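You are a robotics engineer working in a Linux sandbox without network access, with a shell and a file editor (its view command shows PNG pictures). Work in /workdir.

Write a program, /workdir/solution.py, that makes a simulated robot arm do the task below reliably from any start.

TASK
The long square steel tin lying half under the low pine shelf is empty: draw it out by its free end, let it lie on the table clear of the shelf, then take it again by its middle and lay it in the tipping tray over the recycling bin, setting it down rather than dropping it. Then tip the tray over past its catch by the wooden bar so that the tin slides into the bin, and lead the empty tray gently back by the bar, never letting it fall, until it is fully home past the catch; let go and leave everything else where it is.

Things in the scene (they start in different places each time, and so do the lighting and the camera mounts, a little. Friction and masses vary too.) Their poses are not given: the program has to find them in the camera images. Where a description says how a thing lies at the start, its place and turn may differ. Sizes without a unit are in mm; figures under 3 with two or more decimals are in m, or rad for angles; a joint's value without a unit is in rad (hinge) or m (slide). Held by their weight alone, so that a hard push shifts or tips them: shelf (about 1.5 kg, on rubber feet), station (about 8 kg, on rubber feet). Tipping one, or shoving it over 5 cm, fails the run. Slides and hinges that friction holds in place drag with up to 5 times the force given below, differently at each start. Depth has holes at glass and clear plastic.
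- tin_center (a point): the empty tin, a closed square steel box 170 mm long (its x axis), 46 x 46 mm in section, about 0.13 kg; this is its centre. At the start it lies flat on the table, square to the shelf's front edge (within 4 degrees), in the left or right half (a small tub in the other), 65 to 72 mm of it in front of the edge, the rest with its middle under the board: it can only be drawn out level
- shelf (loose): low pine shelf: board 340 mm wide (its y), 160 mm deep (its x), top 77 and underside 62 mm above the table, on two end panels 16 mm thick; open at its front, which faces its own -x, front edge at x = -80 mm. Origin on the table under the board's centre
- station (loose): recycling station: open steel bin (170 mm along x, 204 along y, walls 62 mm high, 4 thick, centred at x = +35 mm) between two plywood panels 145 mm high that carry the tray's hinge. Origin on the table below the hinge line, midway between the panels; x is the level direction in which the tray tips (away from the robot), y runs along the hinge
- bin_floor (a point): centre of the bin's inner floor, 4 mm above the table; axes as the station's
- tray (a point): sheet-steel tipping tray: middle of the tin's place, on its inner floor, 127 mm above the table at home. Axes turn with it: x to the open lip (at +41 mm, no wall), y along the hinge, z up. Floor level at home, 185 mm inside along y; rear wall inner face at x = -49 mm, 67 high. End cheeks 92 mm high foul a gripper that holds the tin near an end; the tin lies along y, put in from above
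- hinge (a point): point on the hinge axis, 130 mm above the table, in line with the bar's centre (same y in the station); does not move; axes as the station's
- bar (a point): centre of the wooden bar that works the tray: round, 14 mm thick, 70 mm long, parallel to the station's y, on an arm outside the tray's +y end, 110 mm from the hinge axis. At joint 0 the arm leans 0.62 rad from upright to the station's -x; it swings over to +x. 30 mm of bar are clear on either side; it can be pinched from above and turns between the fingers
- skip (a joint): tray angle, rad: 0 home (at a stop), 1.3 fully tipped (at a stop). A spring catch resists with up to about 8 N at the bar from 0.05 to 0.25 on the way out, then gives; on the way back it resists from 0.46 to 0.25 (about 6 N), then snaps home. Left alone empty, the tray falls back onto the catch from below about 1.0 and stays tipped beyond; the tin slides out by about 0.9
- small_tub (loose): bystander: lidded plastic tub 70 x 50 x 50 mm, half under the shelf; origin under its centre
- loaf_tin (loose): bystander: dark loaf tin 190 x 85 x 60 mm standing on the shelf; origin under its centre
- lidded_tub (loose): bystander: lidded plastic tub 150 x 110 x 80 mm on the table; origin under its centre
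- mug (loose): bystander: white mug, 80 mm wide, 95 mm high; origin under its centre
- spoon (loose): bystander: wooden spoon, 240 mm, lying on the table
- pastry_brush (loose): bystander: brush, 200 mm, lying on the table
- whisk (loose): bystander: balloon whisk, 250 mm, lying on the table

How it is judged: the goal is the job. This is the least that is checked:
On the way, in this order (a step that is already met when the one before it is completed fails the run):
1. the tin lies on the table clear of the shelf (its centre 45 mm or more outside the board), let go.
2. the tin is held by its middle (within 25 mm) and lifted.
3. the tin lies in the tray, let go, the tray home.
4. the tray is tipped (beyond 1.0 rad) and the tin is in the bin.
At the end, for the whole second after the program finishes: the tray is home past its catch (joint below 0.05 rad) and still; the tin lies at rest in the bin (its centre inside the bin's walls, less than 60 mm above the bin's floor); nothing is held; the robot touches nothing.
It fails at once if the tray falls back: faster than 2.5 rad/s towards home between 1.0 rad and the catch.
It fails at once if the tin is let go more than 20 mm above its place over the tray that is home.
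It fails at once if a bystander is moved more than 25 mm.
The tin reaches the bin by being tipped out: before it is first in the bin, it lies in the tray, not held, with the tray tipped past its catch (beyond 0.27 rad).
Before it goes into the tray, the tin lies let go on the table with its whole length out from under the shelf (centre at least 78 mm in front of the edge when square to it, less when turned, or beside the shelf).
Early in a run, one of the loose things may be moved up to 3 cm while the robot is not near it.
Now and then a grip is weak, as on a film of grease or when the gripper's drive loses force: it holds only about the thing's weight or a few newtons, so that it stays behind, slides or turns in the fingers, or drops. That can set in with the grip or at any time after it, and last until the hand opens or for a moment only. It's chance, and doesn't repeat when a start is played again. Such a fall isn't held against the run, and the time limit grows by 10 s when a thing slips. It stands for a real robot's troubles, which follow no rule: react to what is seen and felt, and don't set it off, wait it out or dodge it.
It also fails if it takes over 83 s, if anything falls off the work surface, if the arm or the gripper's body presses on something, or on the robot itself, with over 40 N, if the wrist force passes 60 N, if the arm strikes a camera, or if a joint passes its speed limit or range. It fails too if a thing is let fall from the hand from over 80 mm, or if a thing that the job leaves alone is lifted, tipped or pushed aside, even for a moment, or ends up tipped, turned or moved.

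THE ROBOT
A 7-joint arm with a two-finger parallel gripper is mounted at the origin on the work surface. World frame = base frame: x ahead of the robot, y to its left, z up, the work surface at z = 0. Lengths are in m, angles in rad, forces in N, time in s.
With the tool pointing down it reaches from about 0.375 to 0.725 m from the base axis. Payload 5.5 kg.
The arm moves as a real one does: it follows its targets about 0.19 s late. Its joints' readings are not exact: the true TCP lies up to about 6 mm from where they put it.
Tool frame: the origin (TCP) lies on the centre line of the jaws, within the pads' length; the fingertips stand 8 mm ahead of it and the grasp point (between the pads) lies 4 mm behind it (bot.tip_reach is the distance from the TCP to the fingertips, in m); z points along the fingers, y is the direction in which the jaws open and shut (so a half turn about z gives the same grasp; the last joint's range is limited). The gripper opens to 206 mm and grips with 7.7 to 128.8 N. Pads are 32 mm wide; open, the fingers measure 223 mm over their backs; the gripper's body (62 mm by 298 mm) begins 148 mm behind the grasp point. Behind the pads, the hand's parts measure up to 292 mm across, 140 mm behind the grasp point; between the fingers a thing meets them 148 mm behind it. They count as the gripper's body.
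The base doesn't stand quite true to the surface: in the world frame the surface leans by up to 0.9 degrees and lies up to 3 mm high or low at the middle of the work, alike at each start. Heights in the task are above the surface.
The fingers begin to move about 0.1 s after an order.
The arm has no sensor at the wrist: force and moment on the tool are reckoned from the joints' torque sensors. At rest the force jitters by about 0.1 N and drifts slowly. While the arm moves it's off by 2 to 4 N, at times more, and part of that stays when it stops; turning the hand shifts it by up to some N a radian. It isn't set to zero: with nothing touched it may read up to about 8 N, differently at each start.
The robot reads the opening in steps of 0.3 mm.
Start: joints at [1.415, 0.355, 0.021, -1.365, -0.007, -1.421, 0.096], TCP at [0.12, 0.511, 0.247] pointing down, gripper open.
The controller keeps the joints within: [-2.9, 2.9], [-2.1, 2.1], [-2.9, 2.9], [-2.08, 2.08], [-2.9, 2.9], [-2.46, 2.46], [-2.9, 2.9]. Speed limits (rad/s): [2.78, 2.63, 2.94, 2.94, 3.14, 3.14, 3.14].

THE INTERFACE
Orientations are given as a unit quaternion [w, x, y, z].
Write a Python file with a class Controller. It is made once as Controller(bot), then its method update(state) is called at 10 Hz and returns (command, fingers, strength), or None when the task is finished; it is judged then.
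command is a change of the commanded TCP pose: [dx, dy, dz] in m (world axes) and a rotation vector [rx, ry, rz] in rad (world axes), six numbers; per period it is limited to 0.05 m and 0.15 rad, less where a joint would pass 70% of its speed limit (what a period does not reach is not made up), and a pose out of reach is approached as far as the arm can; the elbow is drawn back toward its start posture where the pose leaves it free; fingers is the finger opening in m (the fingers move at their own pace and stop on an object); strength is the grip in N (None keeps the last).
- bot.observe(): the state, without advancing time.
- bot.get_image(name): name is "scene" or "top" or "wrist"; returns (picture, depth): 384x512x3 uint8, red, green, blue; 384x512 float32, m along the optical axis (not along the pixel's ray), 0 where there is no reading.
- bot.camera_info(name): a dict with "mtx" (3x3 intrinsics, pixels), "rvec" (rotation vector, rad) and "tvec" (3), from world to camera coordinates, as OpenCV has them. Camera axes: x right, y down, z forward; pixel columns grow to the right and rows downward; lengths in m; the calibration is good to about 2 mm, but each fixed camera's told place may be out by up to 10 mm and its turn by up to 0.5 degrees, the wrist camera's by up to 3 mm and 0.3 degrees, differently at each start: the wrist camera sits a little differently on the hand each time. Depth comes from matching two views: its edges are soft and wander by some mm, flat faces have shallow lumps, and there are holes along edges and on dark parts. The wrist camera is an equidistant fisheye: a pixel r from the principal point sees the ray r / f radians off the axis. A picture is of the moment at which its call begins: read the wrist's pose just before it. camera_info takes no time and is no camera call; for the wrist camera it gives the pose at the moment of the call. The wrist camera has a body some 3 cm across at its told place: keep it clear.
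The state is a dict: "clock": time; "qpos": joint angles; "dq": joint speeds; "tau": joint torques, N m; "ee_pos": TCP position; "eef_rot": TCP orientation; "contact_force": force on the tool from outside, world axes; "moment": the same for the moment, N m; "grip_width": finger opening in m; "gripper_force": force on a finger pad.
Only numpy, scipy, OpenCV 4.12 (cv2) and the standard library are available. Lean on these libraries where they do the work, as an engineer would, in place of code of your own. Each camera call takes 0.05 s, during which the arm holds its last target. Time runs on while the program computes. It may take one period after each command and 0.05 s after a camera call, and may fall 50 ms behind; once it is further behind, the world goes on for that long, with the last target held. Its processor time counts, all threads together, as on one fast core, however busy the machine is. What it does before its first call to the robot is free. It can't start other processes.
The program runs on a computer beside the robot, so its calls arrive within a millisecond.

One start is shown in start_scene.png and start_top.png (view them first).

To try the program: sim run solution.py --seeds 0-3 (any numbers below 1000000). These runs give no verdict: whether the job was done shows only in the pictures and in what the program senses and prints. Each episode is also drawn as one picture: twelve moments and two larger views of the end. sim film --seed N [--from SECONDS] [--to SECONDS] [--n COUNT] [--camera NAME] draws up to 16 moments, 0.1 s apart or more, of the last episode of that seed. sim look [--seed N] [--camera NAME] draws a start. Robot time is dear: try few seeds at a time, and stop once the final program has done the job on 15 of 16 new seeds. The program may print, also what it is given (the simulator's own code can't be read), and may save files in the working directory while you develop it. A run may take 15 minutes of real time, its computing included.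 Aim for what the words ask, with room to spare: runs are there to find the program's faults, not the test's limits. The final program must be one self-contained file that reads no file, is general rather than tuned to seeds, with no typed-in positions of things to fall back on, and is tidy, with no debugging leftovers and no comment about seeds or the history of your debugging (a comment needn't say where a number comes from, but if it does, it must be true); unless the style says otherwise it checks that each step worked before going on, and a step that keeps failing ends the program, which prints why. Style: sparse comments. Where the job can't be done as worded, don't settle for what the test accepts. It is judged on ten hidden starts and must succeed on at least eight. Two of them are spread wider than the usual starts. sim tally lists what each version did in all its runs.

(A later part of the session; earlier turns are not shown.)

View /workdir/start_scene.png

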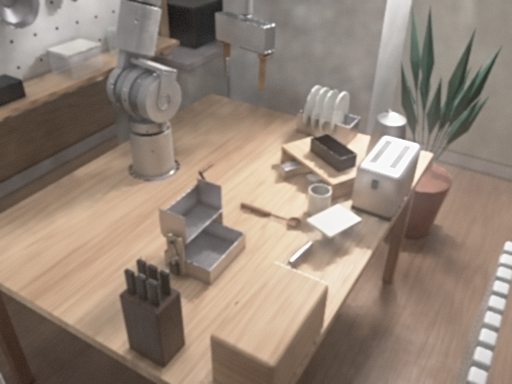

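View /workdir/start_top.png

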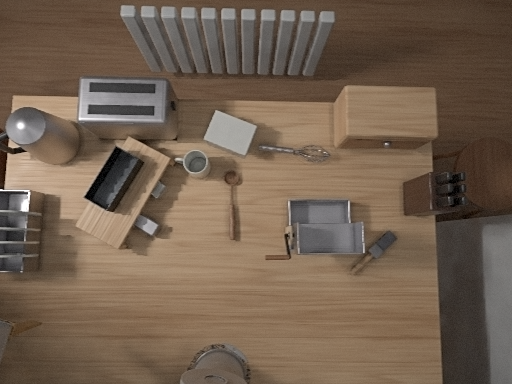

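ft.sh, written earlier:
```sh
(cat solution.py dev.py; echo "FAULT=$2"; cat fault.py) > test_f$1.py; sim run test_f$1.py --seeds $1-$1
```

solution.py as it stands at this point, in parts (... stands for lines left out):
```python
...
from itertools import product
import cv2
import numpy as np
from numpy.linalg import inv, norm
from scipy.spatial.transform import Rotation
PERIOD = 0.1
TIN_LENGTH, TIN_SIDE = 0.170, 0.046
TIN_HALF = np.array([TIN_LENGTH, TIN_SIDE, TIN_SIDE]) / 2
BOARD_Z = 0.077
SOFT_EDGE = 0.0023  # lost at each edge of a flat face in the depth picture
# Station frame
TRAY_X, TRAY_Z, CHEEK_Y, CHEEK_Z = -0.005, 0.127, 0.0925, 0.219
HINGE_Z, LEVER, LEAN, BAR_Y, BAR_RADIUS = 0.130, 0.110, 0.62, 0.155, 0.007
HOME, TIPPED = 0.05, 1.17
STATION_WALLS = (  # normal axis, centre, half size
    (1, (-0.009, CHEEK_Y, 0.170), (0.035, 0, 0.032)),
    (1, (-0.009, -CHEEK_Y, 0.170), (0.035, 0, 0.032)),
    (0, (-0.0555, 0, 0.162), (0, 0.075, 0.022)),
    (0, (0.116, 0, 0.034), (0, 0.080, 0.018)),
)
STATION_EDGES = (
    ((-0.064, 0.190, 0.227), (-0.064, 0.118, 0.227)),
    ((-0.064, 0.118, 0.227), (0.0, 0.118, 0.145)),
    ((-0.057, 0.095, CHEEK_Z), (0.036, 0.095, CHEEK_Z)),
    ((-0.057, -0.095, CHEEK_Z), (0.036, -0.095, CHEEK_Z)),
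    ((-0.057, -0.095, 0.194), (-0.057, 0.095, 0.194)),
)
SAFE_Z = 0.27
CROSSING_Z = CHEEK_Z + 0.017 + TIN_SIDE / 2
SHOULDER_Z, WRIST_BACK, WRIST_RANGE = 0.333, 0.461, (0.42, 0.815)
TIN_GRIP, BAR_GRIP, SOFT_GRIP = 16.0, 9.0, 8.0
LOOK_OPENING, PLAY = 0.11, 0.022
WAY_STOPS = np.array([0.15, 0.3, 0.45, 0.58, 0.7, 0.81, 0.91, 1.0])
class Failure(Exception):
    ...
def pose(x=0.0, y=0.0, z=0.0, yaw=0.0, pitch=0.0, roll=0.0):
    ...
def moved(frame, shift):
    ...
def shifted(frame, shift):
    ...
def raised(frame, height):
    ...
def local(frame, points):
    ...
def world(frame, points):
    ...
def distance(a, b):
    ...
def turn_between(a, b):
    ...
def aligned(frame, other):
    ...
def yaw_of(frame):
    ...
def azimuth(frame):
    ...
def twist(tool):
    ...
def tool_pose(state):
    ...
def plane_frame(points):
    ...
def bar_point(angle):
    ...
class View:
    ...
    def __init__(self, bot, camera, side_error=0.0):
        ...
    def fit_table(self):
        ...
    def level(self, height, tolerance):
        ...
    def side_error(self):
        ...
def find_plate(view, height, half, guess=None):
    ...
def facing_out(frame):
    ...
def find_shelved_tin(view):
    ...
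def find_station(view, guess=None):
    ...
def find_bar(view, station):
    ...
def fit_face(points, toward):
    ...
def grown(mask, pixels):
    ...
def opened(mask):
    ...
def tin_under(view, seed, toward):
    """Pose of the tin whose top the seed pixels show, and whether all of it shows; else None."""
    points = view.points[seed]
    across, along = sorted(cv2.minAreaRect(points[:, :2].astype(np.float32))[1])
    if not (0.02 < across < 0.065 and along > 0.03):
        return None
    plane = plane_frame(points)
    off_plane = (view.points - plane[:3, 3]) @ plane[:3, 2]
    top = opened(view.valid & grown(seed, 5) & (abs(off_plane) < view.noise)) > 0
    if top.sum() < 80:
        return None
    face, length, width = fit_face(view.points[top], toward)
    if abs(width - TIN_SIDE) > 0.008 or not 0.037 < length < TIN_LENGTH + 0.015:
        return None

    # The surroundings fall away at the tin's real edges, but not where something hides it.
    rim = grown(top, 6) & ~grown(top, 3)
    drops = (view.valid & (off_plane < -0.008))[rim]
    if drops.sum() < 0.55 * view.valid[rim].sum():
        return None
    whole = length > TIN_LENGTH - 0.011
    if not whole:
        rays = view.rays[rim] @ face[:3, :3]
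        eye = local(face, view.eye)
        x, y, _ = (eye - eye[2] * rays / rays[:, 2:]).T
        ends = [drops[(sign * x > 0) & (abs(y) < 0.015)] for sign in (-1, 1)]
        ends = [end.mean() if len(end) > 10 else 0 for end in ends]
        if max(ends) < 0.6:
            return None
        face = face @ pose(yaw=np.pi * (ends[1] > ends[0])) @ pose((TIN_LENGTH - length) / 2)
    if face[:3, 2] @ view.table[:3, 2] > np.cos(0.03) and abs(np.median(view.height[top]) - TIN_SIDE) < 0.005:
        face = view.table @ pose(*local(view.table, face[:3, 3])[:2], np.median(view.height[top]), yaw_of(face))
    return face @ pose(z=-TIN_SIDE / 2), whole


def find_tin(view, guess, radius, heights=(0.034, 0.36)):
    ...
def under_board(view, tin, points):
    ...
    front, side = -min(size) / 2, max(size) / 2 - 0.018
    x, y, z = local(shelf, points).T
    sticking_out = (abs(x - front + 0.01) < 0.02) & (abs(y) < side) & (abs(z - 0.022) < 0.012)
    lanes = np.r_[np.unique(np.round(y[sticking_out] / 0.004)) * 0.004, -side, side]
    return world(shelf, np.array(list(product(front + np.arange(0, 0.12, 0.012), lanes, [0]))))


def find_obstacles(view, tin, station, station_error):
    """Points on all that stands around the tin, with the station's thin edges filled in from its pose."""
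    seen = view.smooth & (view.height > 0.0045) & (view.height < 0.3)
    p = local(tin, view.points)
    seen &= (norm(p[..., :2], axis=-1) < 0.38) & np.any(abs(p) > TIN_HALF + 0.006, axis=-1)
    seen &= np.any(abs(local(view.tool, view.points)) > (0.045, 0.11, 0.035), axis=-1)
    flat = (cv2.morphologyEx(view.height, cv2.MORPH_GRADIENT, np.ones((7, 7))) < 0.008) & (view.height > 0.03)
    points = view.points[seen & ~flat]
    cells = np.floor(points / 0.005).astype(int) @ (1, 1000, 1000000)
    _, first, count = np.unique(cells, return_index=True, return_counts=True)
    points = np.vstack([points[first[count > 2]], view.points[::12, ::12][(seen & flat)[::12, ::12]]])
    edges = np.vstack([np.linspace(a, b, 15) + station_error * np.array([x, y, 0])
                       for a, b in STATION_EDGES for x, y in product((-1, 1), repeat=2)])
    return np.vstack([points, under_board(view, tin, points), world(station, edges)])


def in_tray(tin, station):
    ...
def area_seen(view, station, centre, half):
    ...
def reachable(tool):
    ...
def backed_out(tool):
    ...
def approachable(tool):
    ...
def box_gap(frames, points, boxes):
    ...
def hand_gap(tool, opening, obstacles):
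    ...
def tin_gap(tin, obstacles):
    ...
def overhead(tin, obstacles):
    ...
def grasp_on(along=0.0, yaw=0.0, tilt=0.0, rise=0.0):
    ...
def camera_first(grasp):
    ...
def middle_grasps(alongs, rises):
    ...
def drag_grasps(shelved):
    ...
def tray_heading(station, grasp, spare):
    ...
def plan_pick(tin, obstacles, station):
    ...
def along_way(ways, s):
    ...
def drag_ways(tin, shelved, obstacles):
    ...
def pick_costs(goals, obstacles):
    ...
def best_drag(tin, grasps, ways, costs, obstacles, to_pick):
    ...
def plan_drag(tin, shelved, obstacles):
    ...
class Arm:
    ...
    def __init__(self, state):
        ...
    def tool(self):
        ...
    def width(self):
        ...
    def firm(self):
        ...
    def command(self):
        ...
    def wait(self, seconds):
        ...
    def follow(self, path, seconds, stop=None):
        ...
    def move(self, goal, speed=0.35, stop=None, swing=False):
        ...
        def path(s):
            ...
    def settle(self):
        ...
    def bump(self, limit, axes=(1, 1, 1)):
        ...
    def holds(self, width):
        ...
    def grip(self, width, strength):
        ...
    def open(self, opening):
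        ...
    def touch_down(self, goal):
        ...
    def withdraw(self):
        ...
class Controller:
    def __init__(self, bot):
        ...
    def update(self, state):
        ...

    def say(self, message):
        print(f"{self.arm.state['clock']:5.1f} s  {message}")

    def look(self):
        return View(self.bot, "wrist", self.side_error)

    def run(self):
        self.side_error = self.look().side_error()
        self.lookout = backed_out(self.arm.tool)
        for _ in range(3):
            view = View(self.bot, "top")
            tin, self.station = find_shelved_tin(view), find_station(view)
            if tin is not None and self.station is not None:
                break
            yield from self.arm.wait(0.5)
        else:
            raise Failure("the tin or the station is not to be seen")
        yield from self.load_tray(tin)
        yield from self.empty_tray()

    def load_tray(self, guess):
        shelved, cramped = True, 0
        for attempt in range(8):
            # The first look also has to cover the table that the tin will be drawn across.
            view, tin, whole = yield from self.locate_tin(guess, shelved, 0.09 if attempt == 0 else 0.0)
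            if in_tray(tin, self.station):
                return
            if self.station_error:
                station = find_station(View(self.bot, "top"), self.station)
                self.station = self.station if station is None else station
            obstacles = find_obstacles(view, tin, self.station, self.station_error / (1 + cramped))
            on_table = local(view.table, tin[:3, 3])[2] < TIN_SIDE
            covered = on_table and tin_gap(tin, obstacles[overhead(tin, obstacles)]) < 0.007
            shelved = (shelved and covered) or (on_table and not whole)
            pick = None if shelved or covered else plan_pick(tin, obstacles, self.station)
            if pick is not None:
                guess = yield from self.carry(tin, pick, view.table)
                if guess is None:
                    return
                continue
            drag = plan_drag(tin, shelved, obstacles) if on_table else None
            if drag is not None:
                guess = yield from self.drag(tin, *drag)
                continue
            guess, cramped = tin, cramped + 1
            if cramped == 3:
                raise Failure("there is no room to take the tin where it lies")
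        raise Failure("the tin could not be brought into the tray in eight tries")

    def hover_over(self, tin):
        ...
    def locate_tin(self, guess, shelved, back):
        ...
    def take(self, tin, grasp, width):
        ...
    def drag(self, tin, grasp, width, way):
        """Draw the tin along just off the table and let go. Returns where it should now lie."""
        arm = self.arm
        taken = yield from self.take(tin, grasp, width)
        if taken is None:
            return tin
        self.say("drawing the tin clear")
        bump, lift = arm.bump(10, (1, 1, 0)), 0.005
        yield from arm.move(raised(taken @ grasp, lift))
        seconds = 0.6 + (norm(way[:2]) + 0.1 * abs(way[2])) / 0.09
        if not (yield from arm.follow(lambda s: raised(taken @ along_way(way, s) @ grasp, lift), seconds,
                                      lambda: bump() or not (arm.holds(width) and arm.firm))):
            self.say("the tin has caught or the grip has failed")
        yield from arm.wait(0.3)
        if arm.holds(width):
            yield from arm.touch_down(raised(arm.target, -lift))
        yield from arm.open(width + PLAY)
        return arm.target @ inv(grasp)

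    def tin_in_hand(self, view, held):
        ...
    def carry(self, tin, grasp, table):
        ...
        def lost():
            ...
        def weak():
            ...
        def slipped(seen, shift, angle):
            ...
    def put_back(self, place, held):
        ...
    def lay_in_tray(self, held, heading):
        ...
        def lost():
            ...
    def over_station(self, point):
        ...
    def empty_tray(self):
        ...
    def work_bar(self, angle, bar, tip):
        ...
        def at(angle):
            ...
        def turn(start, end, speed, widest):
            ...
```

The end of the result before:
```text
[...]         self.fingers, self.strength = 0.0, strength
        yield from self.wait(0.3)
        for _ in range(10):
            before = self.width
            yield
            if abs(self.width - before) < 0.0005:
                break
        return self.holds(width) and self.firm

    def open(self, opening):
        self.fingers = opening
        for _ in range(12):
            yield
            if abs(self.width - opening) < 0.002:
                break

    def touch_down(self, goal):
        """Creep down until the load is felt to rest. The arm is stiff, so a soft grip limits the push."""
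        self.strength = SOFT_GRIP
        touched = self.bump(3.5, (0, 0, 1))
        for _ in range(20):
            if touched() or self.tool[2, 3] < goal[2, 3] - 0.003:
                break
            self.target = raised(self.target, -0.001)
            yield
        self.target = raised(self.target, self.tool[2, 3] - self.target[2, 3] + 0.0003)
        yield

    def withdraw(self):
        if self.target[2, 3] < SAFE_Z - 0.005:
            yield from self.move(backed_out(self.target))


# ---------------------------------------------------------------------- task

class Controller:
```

```bash
cd /workdir; python3 - <<'E'
s=open('solution.py').read()
def rep(a,b,n=1):
    global s
    assert s.count(a)==n,(a,s.count(a)); s=s.replace(a,b)
rep("(0, (-0.0555, 0, 0.162)","(0, (-0.057, 0, 0.162)")
rep('''    edges = np.vstack([np.linspace(a, b, 15) + station_error * np.array([x, y, 0])
                       for a, b in STATION_EDGES for x, y in product((-1, 1), repeat=2)])
    return np.vstack([points, under_board(view, tin, points), world(station, edges)])
''','''    return np.vstack([points, under_board(view, tin, points), station_edges(station, station_error)])
''')
rep('''def find_obstacles(''','''def station_edges(station, error):
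    return world(station, np.vstack([np.linspace(a, b, 15) + error * np.array([x, y, 0])
                                     for a, b in STATION_EDGES for x, y in product((-1, 1), repeat=2)]))


def find_obstacles(''')
rep('''            if self.station_error:
                station = find_station(View(self.bot, "top"), self.station)
                self.station = self.station if station is None else station
''','''            self.track_station()
''')
rep('''    def run(self):''','''    def track_station(self):
        """Follow the station with the top camera until the wrist camera has measured it."""
        station = find_station(View(self.bot, "top"), self.station) if self.station_error else None
        if station is not None:
            self.station = station

    def run(self):''')
rep('''        self.say("drawing the tin clear")
''','''        self.track_station()
        if hand_gap(tin @ along_way(way, WAY_STOPS) @ grasp, width, station_edges(self.station, 0)).min() < 0.004:
            self.say("the station has moved into the way")
            yield from arm.open(width + PLAY)
            return taken
        self.say("drawing the tin clear")
''')
rep('''    def run(self):''','''    def run(self):''')
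rep('''    rim = grown''','''    rim = grown''')
open('solution.py','w').write(s)
E
sim run solution.py --seeds 200-203
```

```text
seed 200: ran (42.45 s, 0.75 s of it while the program computed)
  peaks (forces smoothed over 0.04 s; joint_speed as a share of its limit): {'wrist_N': 24.78, 'joint_speed': 0.31}
  printed:
      7.9 s  drawing the tin clear
     17.3 s  lifting the tin by its middle
     28.4 s  the tin is laid in the tray
     32.2 s  tipping the tray
     35.6 s  leading the tray home
     41.1 s  the tin is in the bin and the tray is home
seed 201: ran (41.8 s, 0.8 s of it while the program computed)
  peaks (forces smoothed over 0.04 s; joint_speed as a share of its limit): {'wrist_N': 23.89, 'joint_speed': 0.27}
  printed:
      7.7 s  drawing the tin clear
     17.1 s  lifting the tin by its middle
     27.8 s  the tin is laid in the tray
     31.6 s  tipping the tray
     35.0 s  leading the tray home
     40.5 s  the tin is in the bin and the tray is home
seed 202: ran (41.53 s, 0.63 s of it while the program computed)
  peaks (forces smoothed over 0.04 s; joint_speed as a share of its limit): {'wrist_N': 26.59, 'joint_speed': 0.27}
  printed:
      7.6 s  drawing the tin clear
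     17.1 s  lifting the tin by its middle
     27.5 s  the tin is laid in the tray
     31.3 s  tipping the tray
     34.7 s  leading the tray home
     40.2 s  the tin is in the bin and the tray is home
seed 203: ran (42.64 s, 1.04 s of it while the program computed)
  peaks (forces smoothed over 0.04 s; joint_speed as a share of its limit): {'wrist_N': 26.12, 'joint_speed': 0.57}
  printed:
      8.0 s  drawing the tin clear
     18.0 s  lifting the tin by its middle
     28.6 s  the tin is laid in the tray
     32.4 s  tipping the tray
     35.8 s  leading the tray home
     41.3 s  the tin is in the bin and the tray is home
seed 200 drawn, picture: /workdir/pics/film_35_200.png
seed 201 drawn, picture: /workdir/pics/film_35_201.png
seed 202 drawn, picture: /workdir/pics/film_35_202.png
seed 203 drawn, picture: /workdir/pics/film_35_203.png
4 run
```

```bash
cd /workdir; sim run solution.py --seeds 204-207 | grep -v drawn; sim run solution.py --seeds 208-211 | grep -v drawn; sim tally | tail -2
```

```text
seed 204: ran (43.42 s, 0.62 s of it while the program computed)
  peaks (forces smoothed over 0.04 s; joint_speed as a share of its limit): {'wrist_N': 25.14, 'joint_speed': 0.27}
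  printed:
      8.2 s  drawing the tin clear
     18.8 s  lifting the tin by its middle
     29.4 s  the tin is laid in the tray
     33.2 s  tipping the tray
     36.6 s  leading the tray home
     42.1 s  the tin is in the bin and the tray is home
seed 205: ran (42.78 s, 0.57 s of it while the program computed)
  peaks (forces smoothed over 0.04 s; joint_speed as a share of its limit): {'wrist_N': 17.28, 'joint_speed': 0.28}
  printed:
      7.5 s  drawing the tin clear
     18.1 s  lifting the tin by its middle
     28.5 s  the tin is laid in the tray
     32.5 s  tipping the tray
     35.9 s  leading the tray home
     41.4 s  the tin is in the bin and the tray is home
seed 206: ran (42.26 s, 0.76 s of it while the program computed)
  peaks (forces smoothed over 0.04 s; joint_speed as a share of its limit): {'wrist_N': 24.75, 'joint_speed': 0.27}
  printed:
      8.0 s  drawing the tin clear
     17.4 s  lifting the tin by its middle
     28.4 s  the tin is laid in the tray
     32.0 s  tipping the tray
     35.4 s  leading the tray home
     40.9 s  the tin is in the bin and the tray is home
seed 207: ran (41.63 s, 0.62 s of it while the program computed)
  peaks (forces smoothed over 0.04 s; joint_speed as a share of its limit): {'wrist_N': 21.2, 'joint_speed': 0.26}
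  printed:
      7.4 s  drawing the tin clear
     16.7 s  lifting the tin by its middle
     27.3 s  the tin is laid in the tray
     31.4 s  tipping the tray
     34.8 s  leading the tray home
     40.3 s  the tin is in the bin and the tray is home
4 run
seed 208: ran (42.83 s, 0.53 s of it while the program computed)
  peaks (forces smoothed over 0.04 s; joint_speed as a share of its limit): {'wrist_N': 20.26, 'joint_speed': 0.31}
  printed:
      8.1 s  drawing the tin clear
     17.7 s  lifting the tin by its middle
     28.9 s  the tin is laid in the tray
     32.6 s  tipping the tray
     36.0 s  leading the tray home
     41.5 s  the tin is in the bin and the tray is home
seed 209: ran (42.76 s, 0.76 s of it while the program computed)
  peaks (forces smoothed over 0.04 s; joint_speed as a share of its limit): {'wrist_N': 23.21, 'joint_speed': 0.3}
  printed:
      7.8 s  drawing the tin clear
     17.2 s  lifting the tin by its middle
     28.5 s  the tin is laid in the tray
     32.5 s  tipping the tray
     35.9 s  leading the tray home
     41.4 s  the tin is in the bin and the tray is home
seed 210: ran (42.49 s, 0.39 s of it while the program computed)
  peaks (forces smoothed over 0.04 s; joint_speed as a share of its limit): {'wrist_N': 24.97, 'joint_speed': 0.28}
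  printed:
      7.1 s  drawing the tin clear
     17.2 s  lifting the tin by its middle
     28.2 s  the tin is laid in the tray
     32.2 s  tipping the tray
     35.6 s  leading the tray home
     41.1 s  the tin is in the bin and the tray is home
seed 211: ran (42.34 s, 0.54 s of it while the program computed)
  peaks (forces smoothed over 0.04 s; joint_speed as a share of its limit): {'wrist_N': 22.92, 'joint_speed': 0.27}
  printed:
      7.8 s  drawing the tin clear
     17.7 s  lifting the tin by its middle
     28.3 s  the tin is laid in the tray
     32.1 s  tipping the tray
     35.5 s  leading the tray home
     41.0 s  the tin is in the bin and the tray is home
4 run
version 14, test_f11.py: 1 runs, on seeds 11; peak wrist force 26 N, highest fall 197 mm, largest shift of a thing to be left alone 0 mm
version 15, solution.py as it stands: 12 runs, on seeds 200-211; peak wrist force 27 N, highest fall 64 mm, largest shift of a thing to be left alone 0 mm
```

```bash
cd /workdir; sim run solution.py --seeds 212-215 | grep -v drawn; sim tally | tail -1; python3 - <<'E'
import cv2,glob,numpy as np
ims=[]
for s in range(200,216):
    im=cv2.imread(glob.glob(f'/workdir/pics/film_*_{s}.png')[0])[675:,:600]
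    im=cv2.resize(im,(440,330));cv2.putText(im,str(s),(5,320),0,.8,(0,255,255),2);ims.append(im)
cv2.imwrite('/workdir/pics/ends.png',np.vstack([np.hstack(ims[i:i+4]) for i in range(0,16,4)]))
E
```

View /workdir/pics/ends.png

```text
seed 212: ran (42.53 s, 0.53 s of it while the program computed)
  peaks (forces smoothed over 0.04 s; joint_speed as a share of its limit): {'wrist_N': 22.98, 'joint_speed': 0.27}
  printed:
      7.7 s  drawing the tin clear
     17.6 s  lifting the tin by its middle
     28.3 s  the tin is laid in the tray
     32.3 s  tipping the tray
     35.7 s  leading the tray home
     41.2 s  the tin is in the bin and the tray is home
seed 213: ran (42.2 s, 0.5 s of it while the program computed)
  peaks (forces smoothed over 0.04 s; joint_speed as a share of its limit): {'wrist_N': 25.64, 'joint_speed': 0.28}
  printed:
      7.0 s  drawing the tin clear
     17.4 s  lifting the tin by its middle
     28.2 s  the tin is laid in the tray
     31.9 s  tipping the tray
     35.4 s  leading the tray home
     40.9 s  the tin is in the bin and the tray is home
seed 214: ran (42.4 s, 0.5 s of it while the program computed)
  peaks (forces smoothed over 0.04 s; joint_speed as a share of its limit): {'wrist_N': 24.45, 'joint_speed': 0.29}
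  printed:
      7.2 s  drawing the tin clear
     17.1 s  lifting the tin by its middle
     28.0 s  the tin is laid in the tray
     32.1 s  tipping the tray
     35.5 s  leading the tray home
     41.0 s  the tin is in the bin and the tray is home
seed 215: ran (42.43 s, 0.62 s of it while the program computed)
  peaks (forces smoothed over 0.04 s; joint_speed as a share of its limit): {'wrist_N': 24.62, 'joint_speed': 0.3}
  printed:
      7.6 s  drawing the tin clear
     17.2 s  lifting the tin by its middle
     28.4 s  the tin is laid in the tray
     32.2 s  tipping the tray
     35.6 s  leading the tray home
     41.1 s  the tin is in the bin and the tray is home
4 run
version 15, solution.py as it stands: 16 runs, on seeds 200-215; peak wrist force 27 N, highest fall 66 mm, largest shift of a thing to be left alone 0 mm
```

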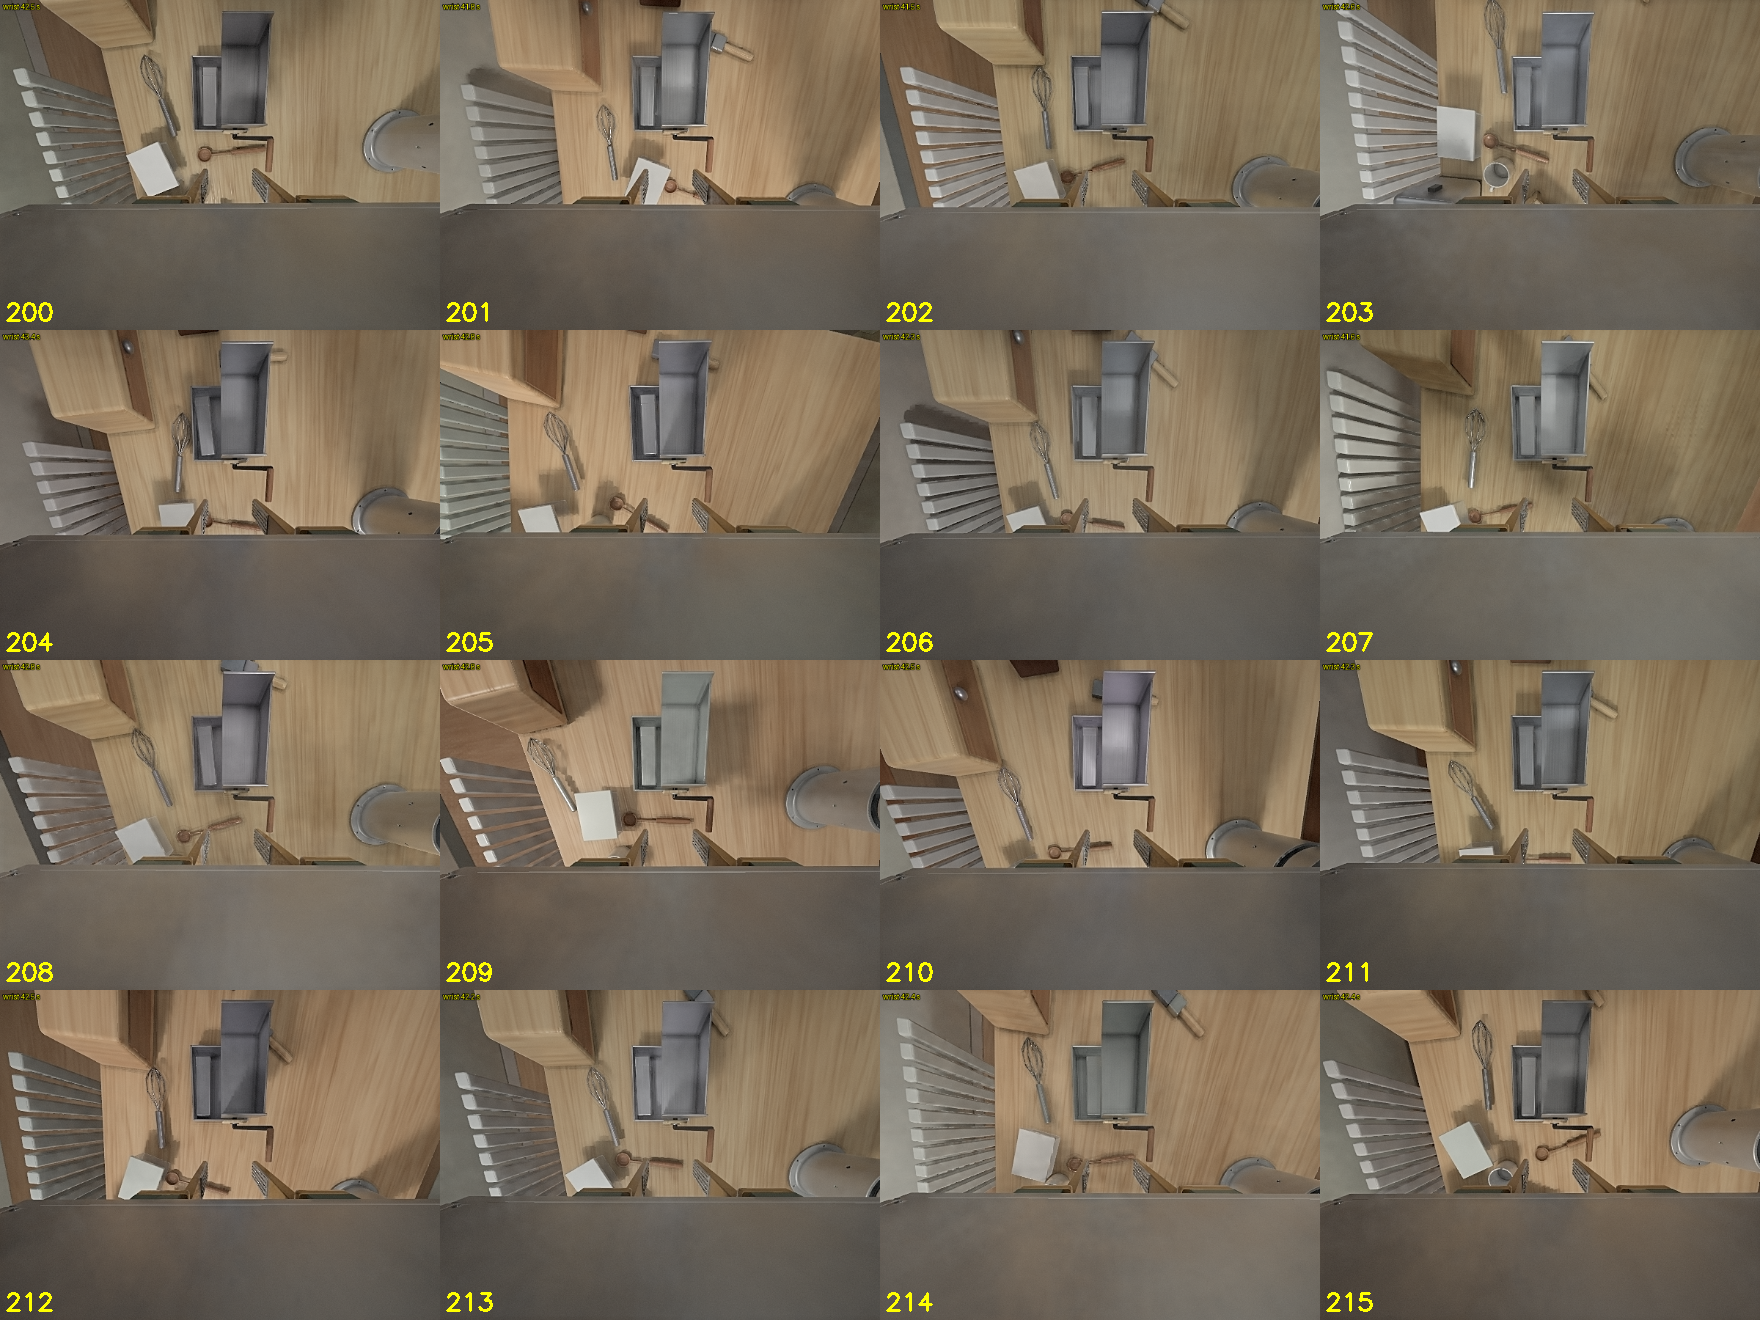

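```bash
cd /workdir; rm -rf data looks __pycache__ o1 o2 o3 o4 out_*.txt test*.py v.py v[2-8].py probe*.py per.py lib.py off.py lg.py reg.py fk.py mv.py pl.py syn.py sv.py sh.py ang.py dev.py fault.py ft.sh old1.py; ls; wc -l solution.py; grep -n '^import\|^from\|#' solution.py; sim tally
```

```text
pics
solution.py
start_scene.png
start_top.png
1007 solution.py
2:from itertools import product
4:import cv2
5:import numpy as np
6:from numpy.linalg import inv, norm
7:from scipy.spatial.transform import Rotation
13:SOFT_EDGE = 0.0023  # lost at each edge of a flat face in the depth picture
15:# Station frame
19:STATION_WALLS = (  # normal axis, centre, half size
120:# ---------------------------------------------------------------- perception
298:    # The surroundings fall away at the tin's real edges, but not where something hides it.
379:# ------------------------------------------------------------------ planning
554:# -------------------------------------------------------------------- motion
671:# ---------------------------------------------------------------------- task
721:            # The first look also has to cover the table that the tin will be drawn across.
801:        # Easing upward as the jaws close keeps the tin from being pressed onto the table.
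868:        # Coming from behind the station keeps the tin away from the open bin.
954:                # The tray is still at its stop, so the bar tells exactly where the hinge is.
998:            # Only a tray that is right over may be let go for a new grip.
versions 1-3: 11 runs
version 4, test.py: 1 runs, on seeds 4; peak wrist force 31 N, highest fall 52 mm, largest shift of a thing to be left alone 0 mm
version 5, test.py: 4 runs, on seeds 0-3; peak wrist force 24 N, highest fall 63 mm, largest shift of a thing to be left alone 0 mm
version 6, test.py: 4 runs, on seeds 0,5-7; peak wrist force 24 N, highest fall 61 mm, largest shift of a thing to be left alone 0 mm
version 7, test.py: 1 runs, on seeds 7; peak wrist force 25 N, highest fall 47 mm, largest shift of a thing to be left alone 0 mm
version 8, test_f8.py: 1 runs, on seeds 8; peak wrist force 25 N, highest fall 176 mm, largest shift of a thing to be left alone 96 mm
version 9, test_f9.py: 1 runs, on seeds 9; peak wrist force 24 N, highest fall 62 mm, largest shift of a thing to be left alone 0 mm
version 10, test.py: 4 runs, on seeds 101,118,131,133; peak wrist force 24 N, highest fall 62 mm, largest shift of a thing to be left alone 0 mm
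version 11, test_f12.py: 1 runs, on seeds 12; peak wrist force 18 N, highest fall 65 mm, largest shift of a thing to be left alone 0 mm
version 12, test_f13.py: 1 runs, on seeds 13; peak wrist force 18 N, highest fall 56 mm, largest shift of a thing to be left alone 0 mm
version 13, test_f10.py: 1 runs, on seeds 10; peak wrist force 24 N, highest fall 54 mm, largest shift of a thing to be left alone 0 mm
version 14, test_f11.py: 1 runs, on seeds 11; peak wrist force 26 N, highest fall 197 mm, largest shift of a thing to be left alone 0 mm
version 15, solution.py as it stands: 16 runs, on seeds 200-215; peak wrist force 27 N, highest fall 66 mm, largest shift of a thing to be left alone 0 mm
```

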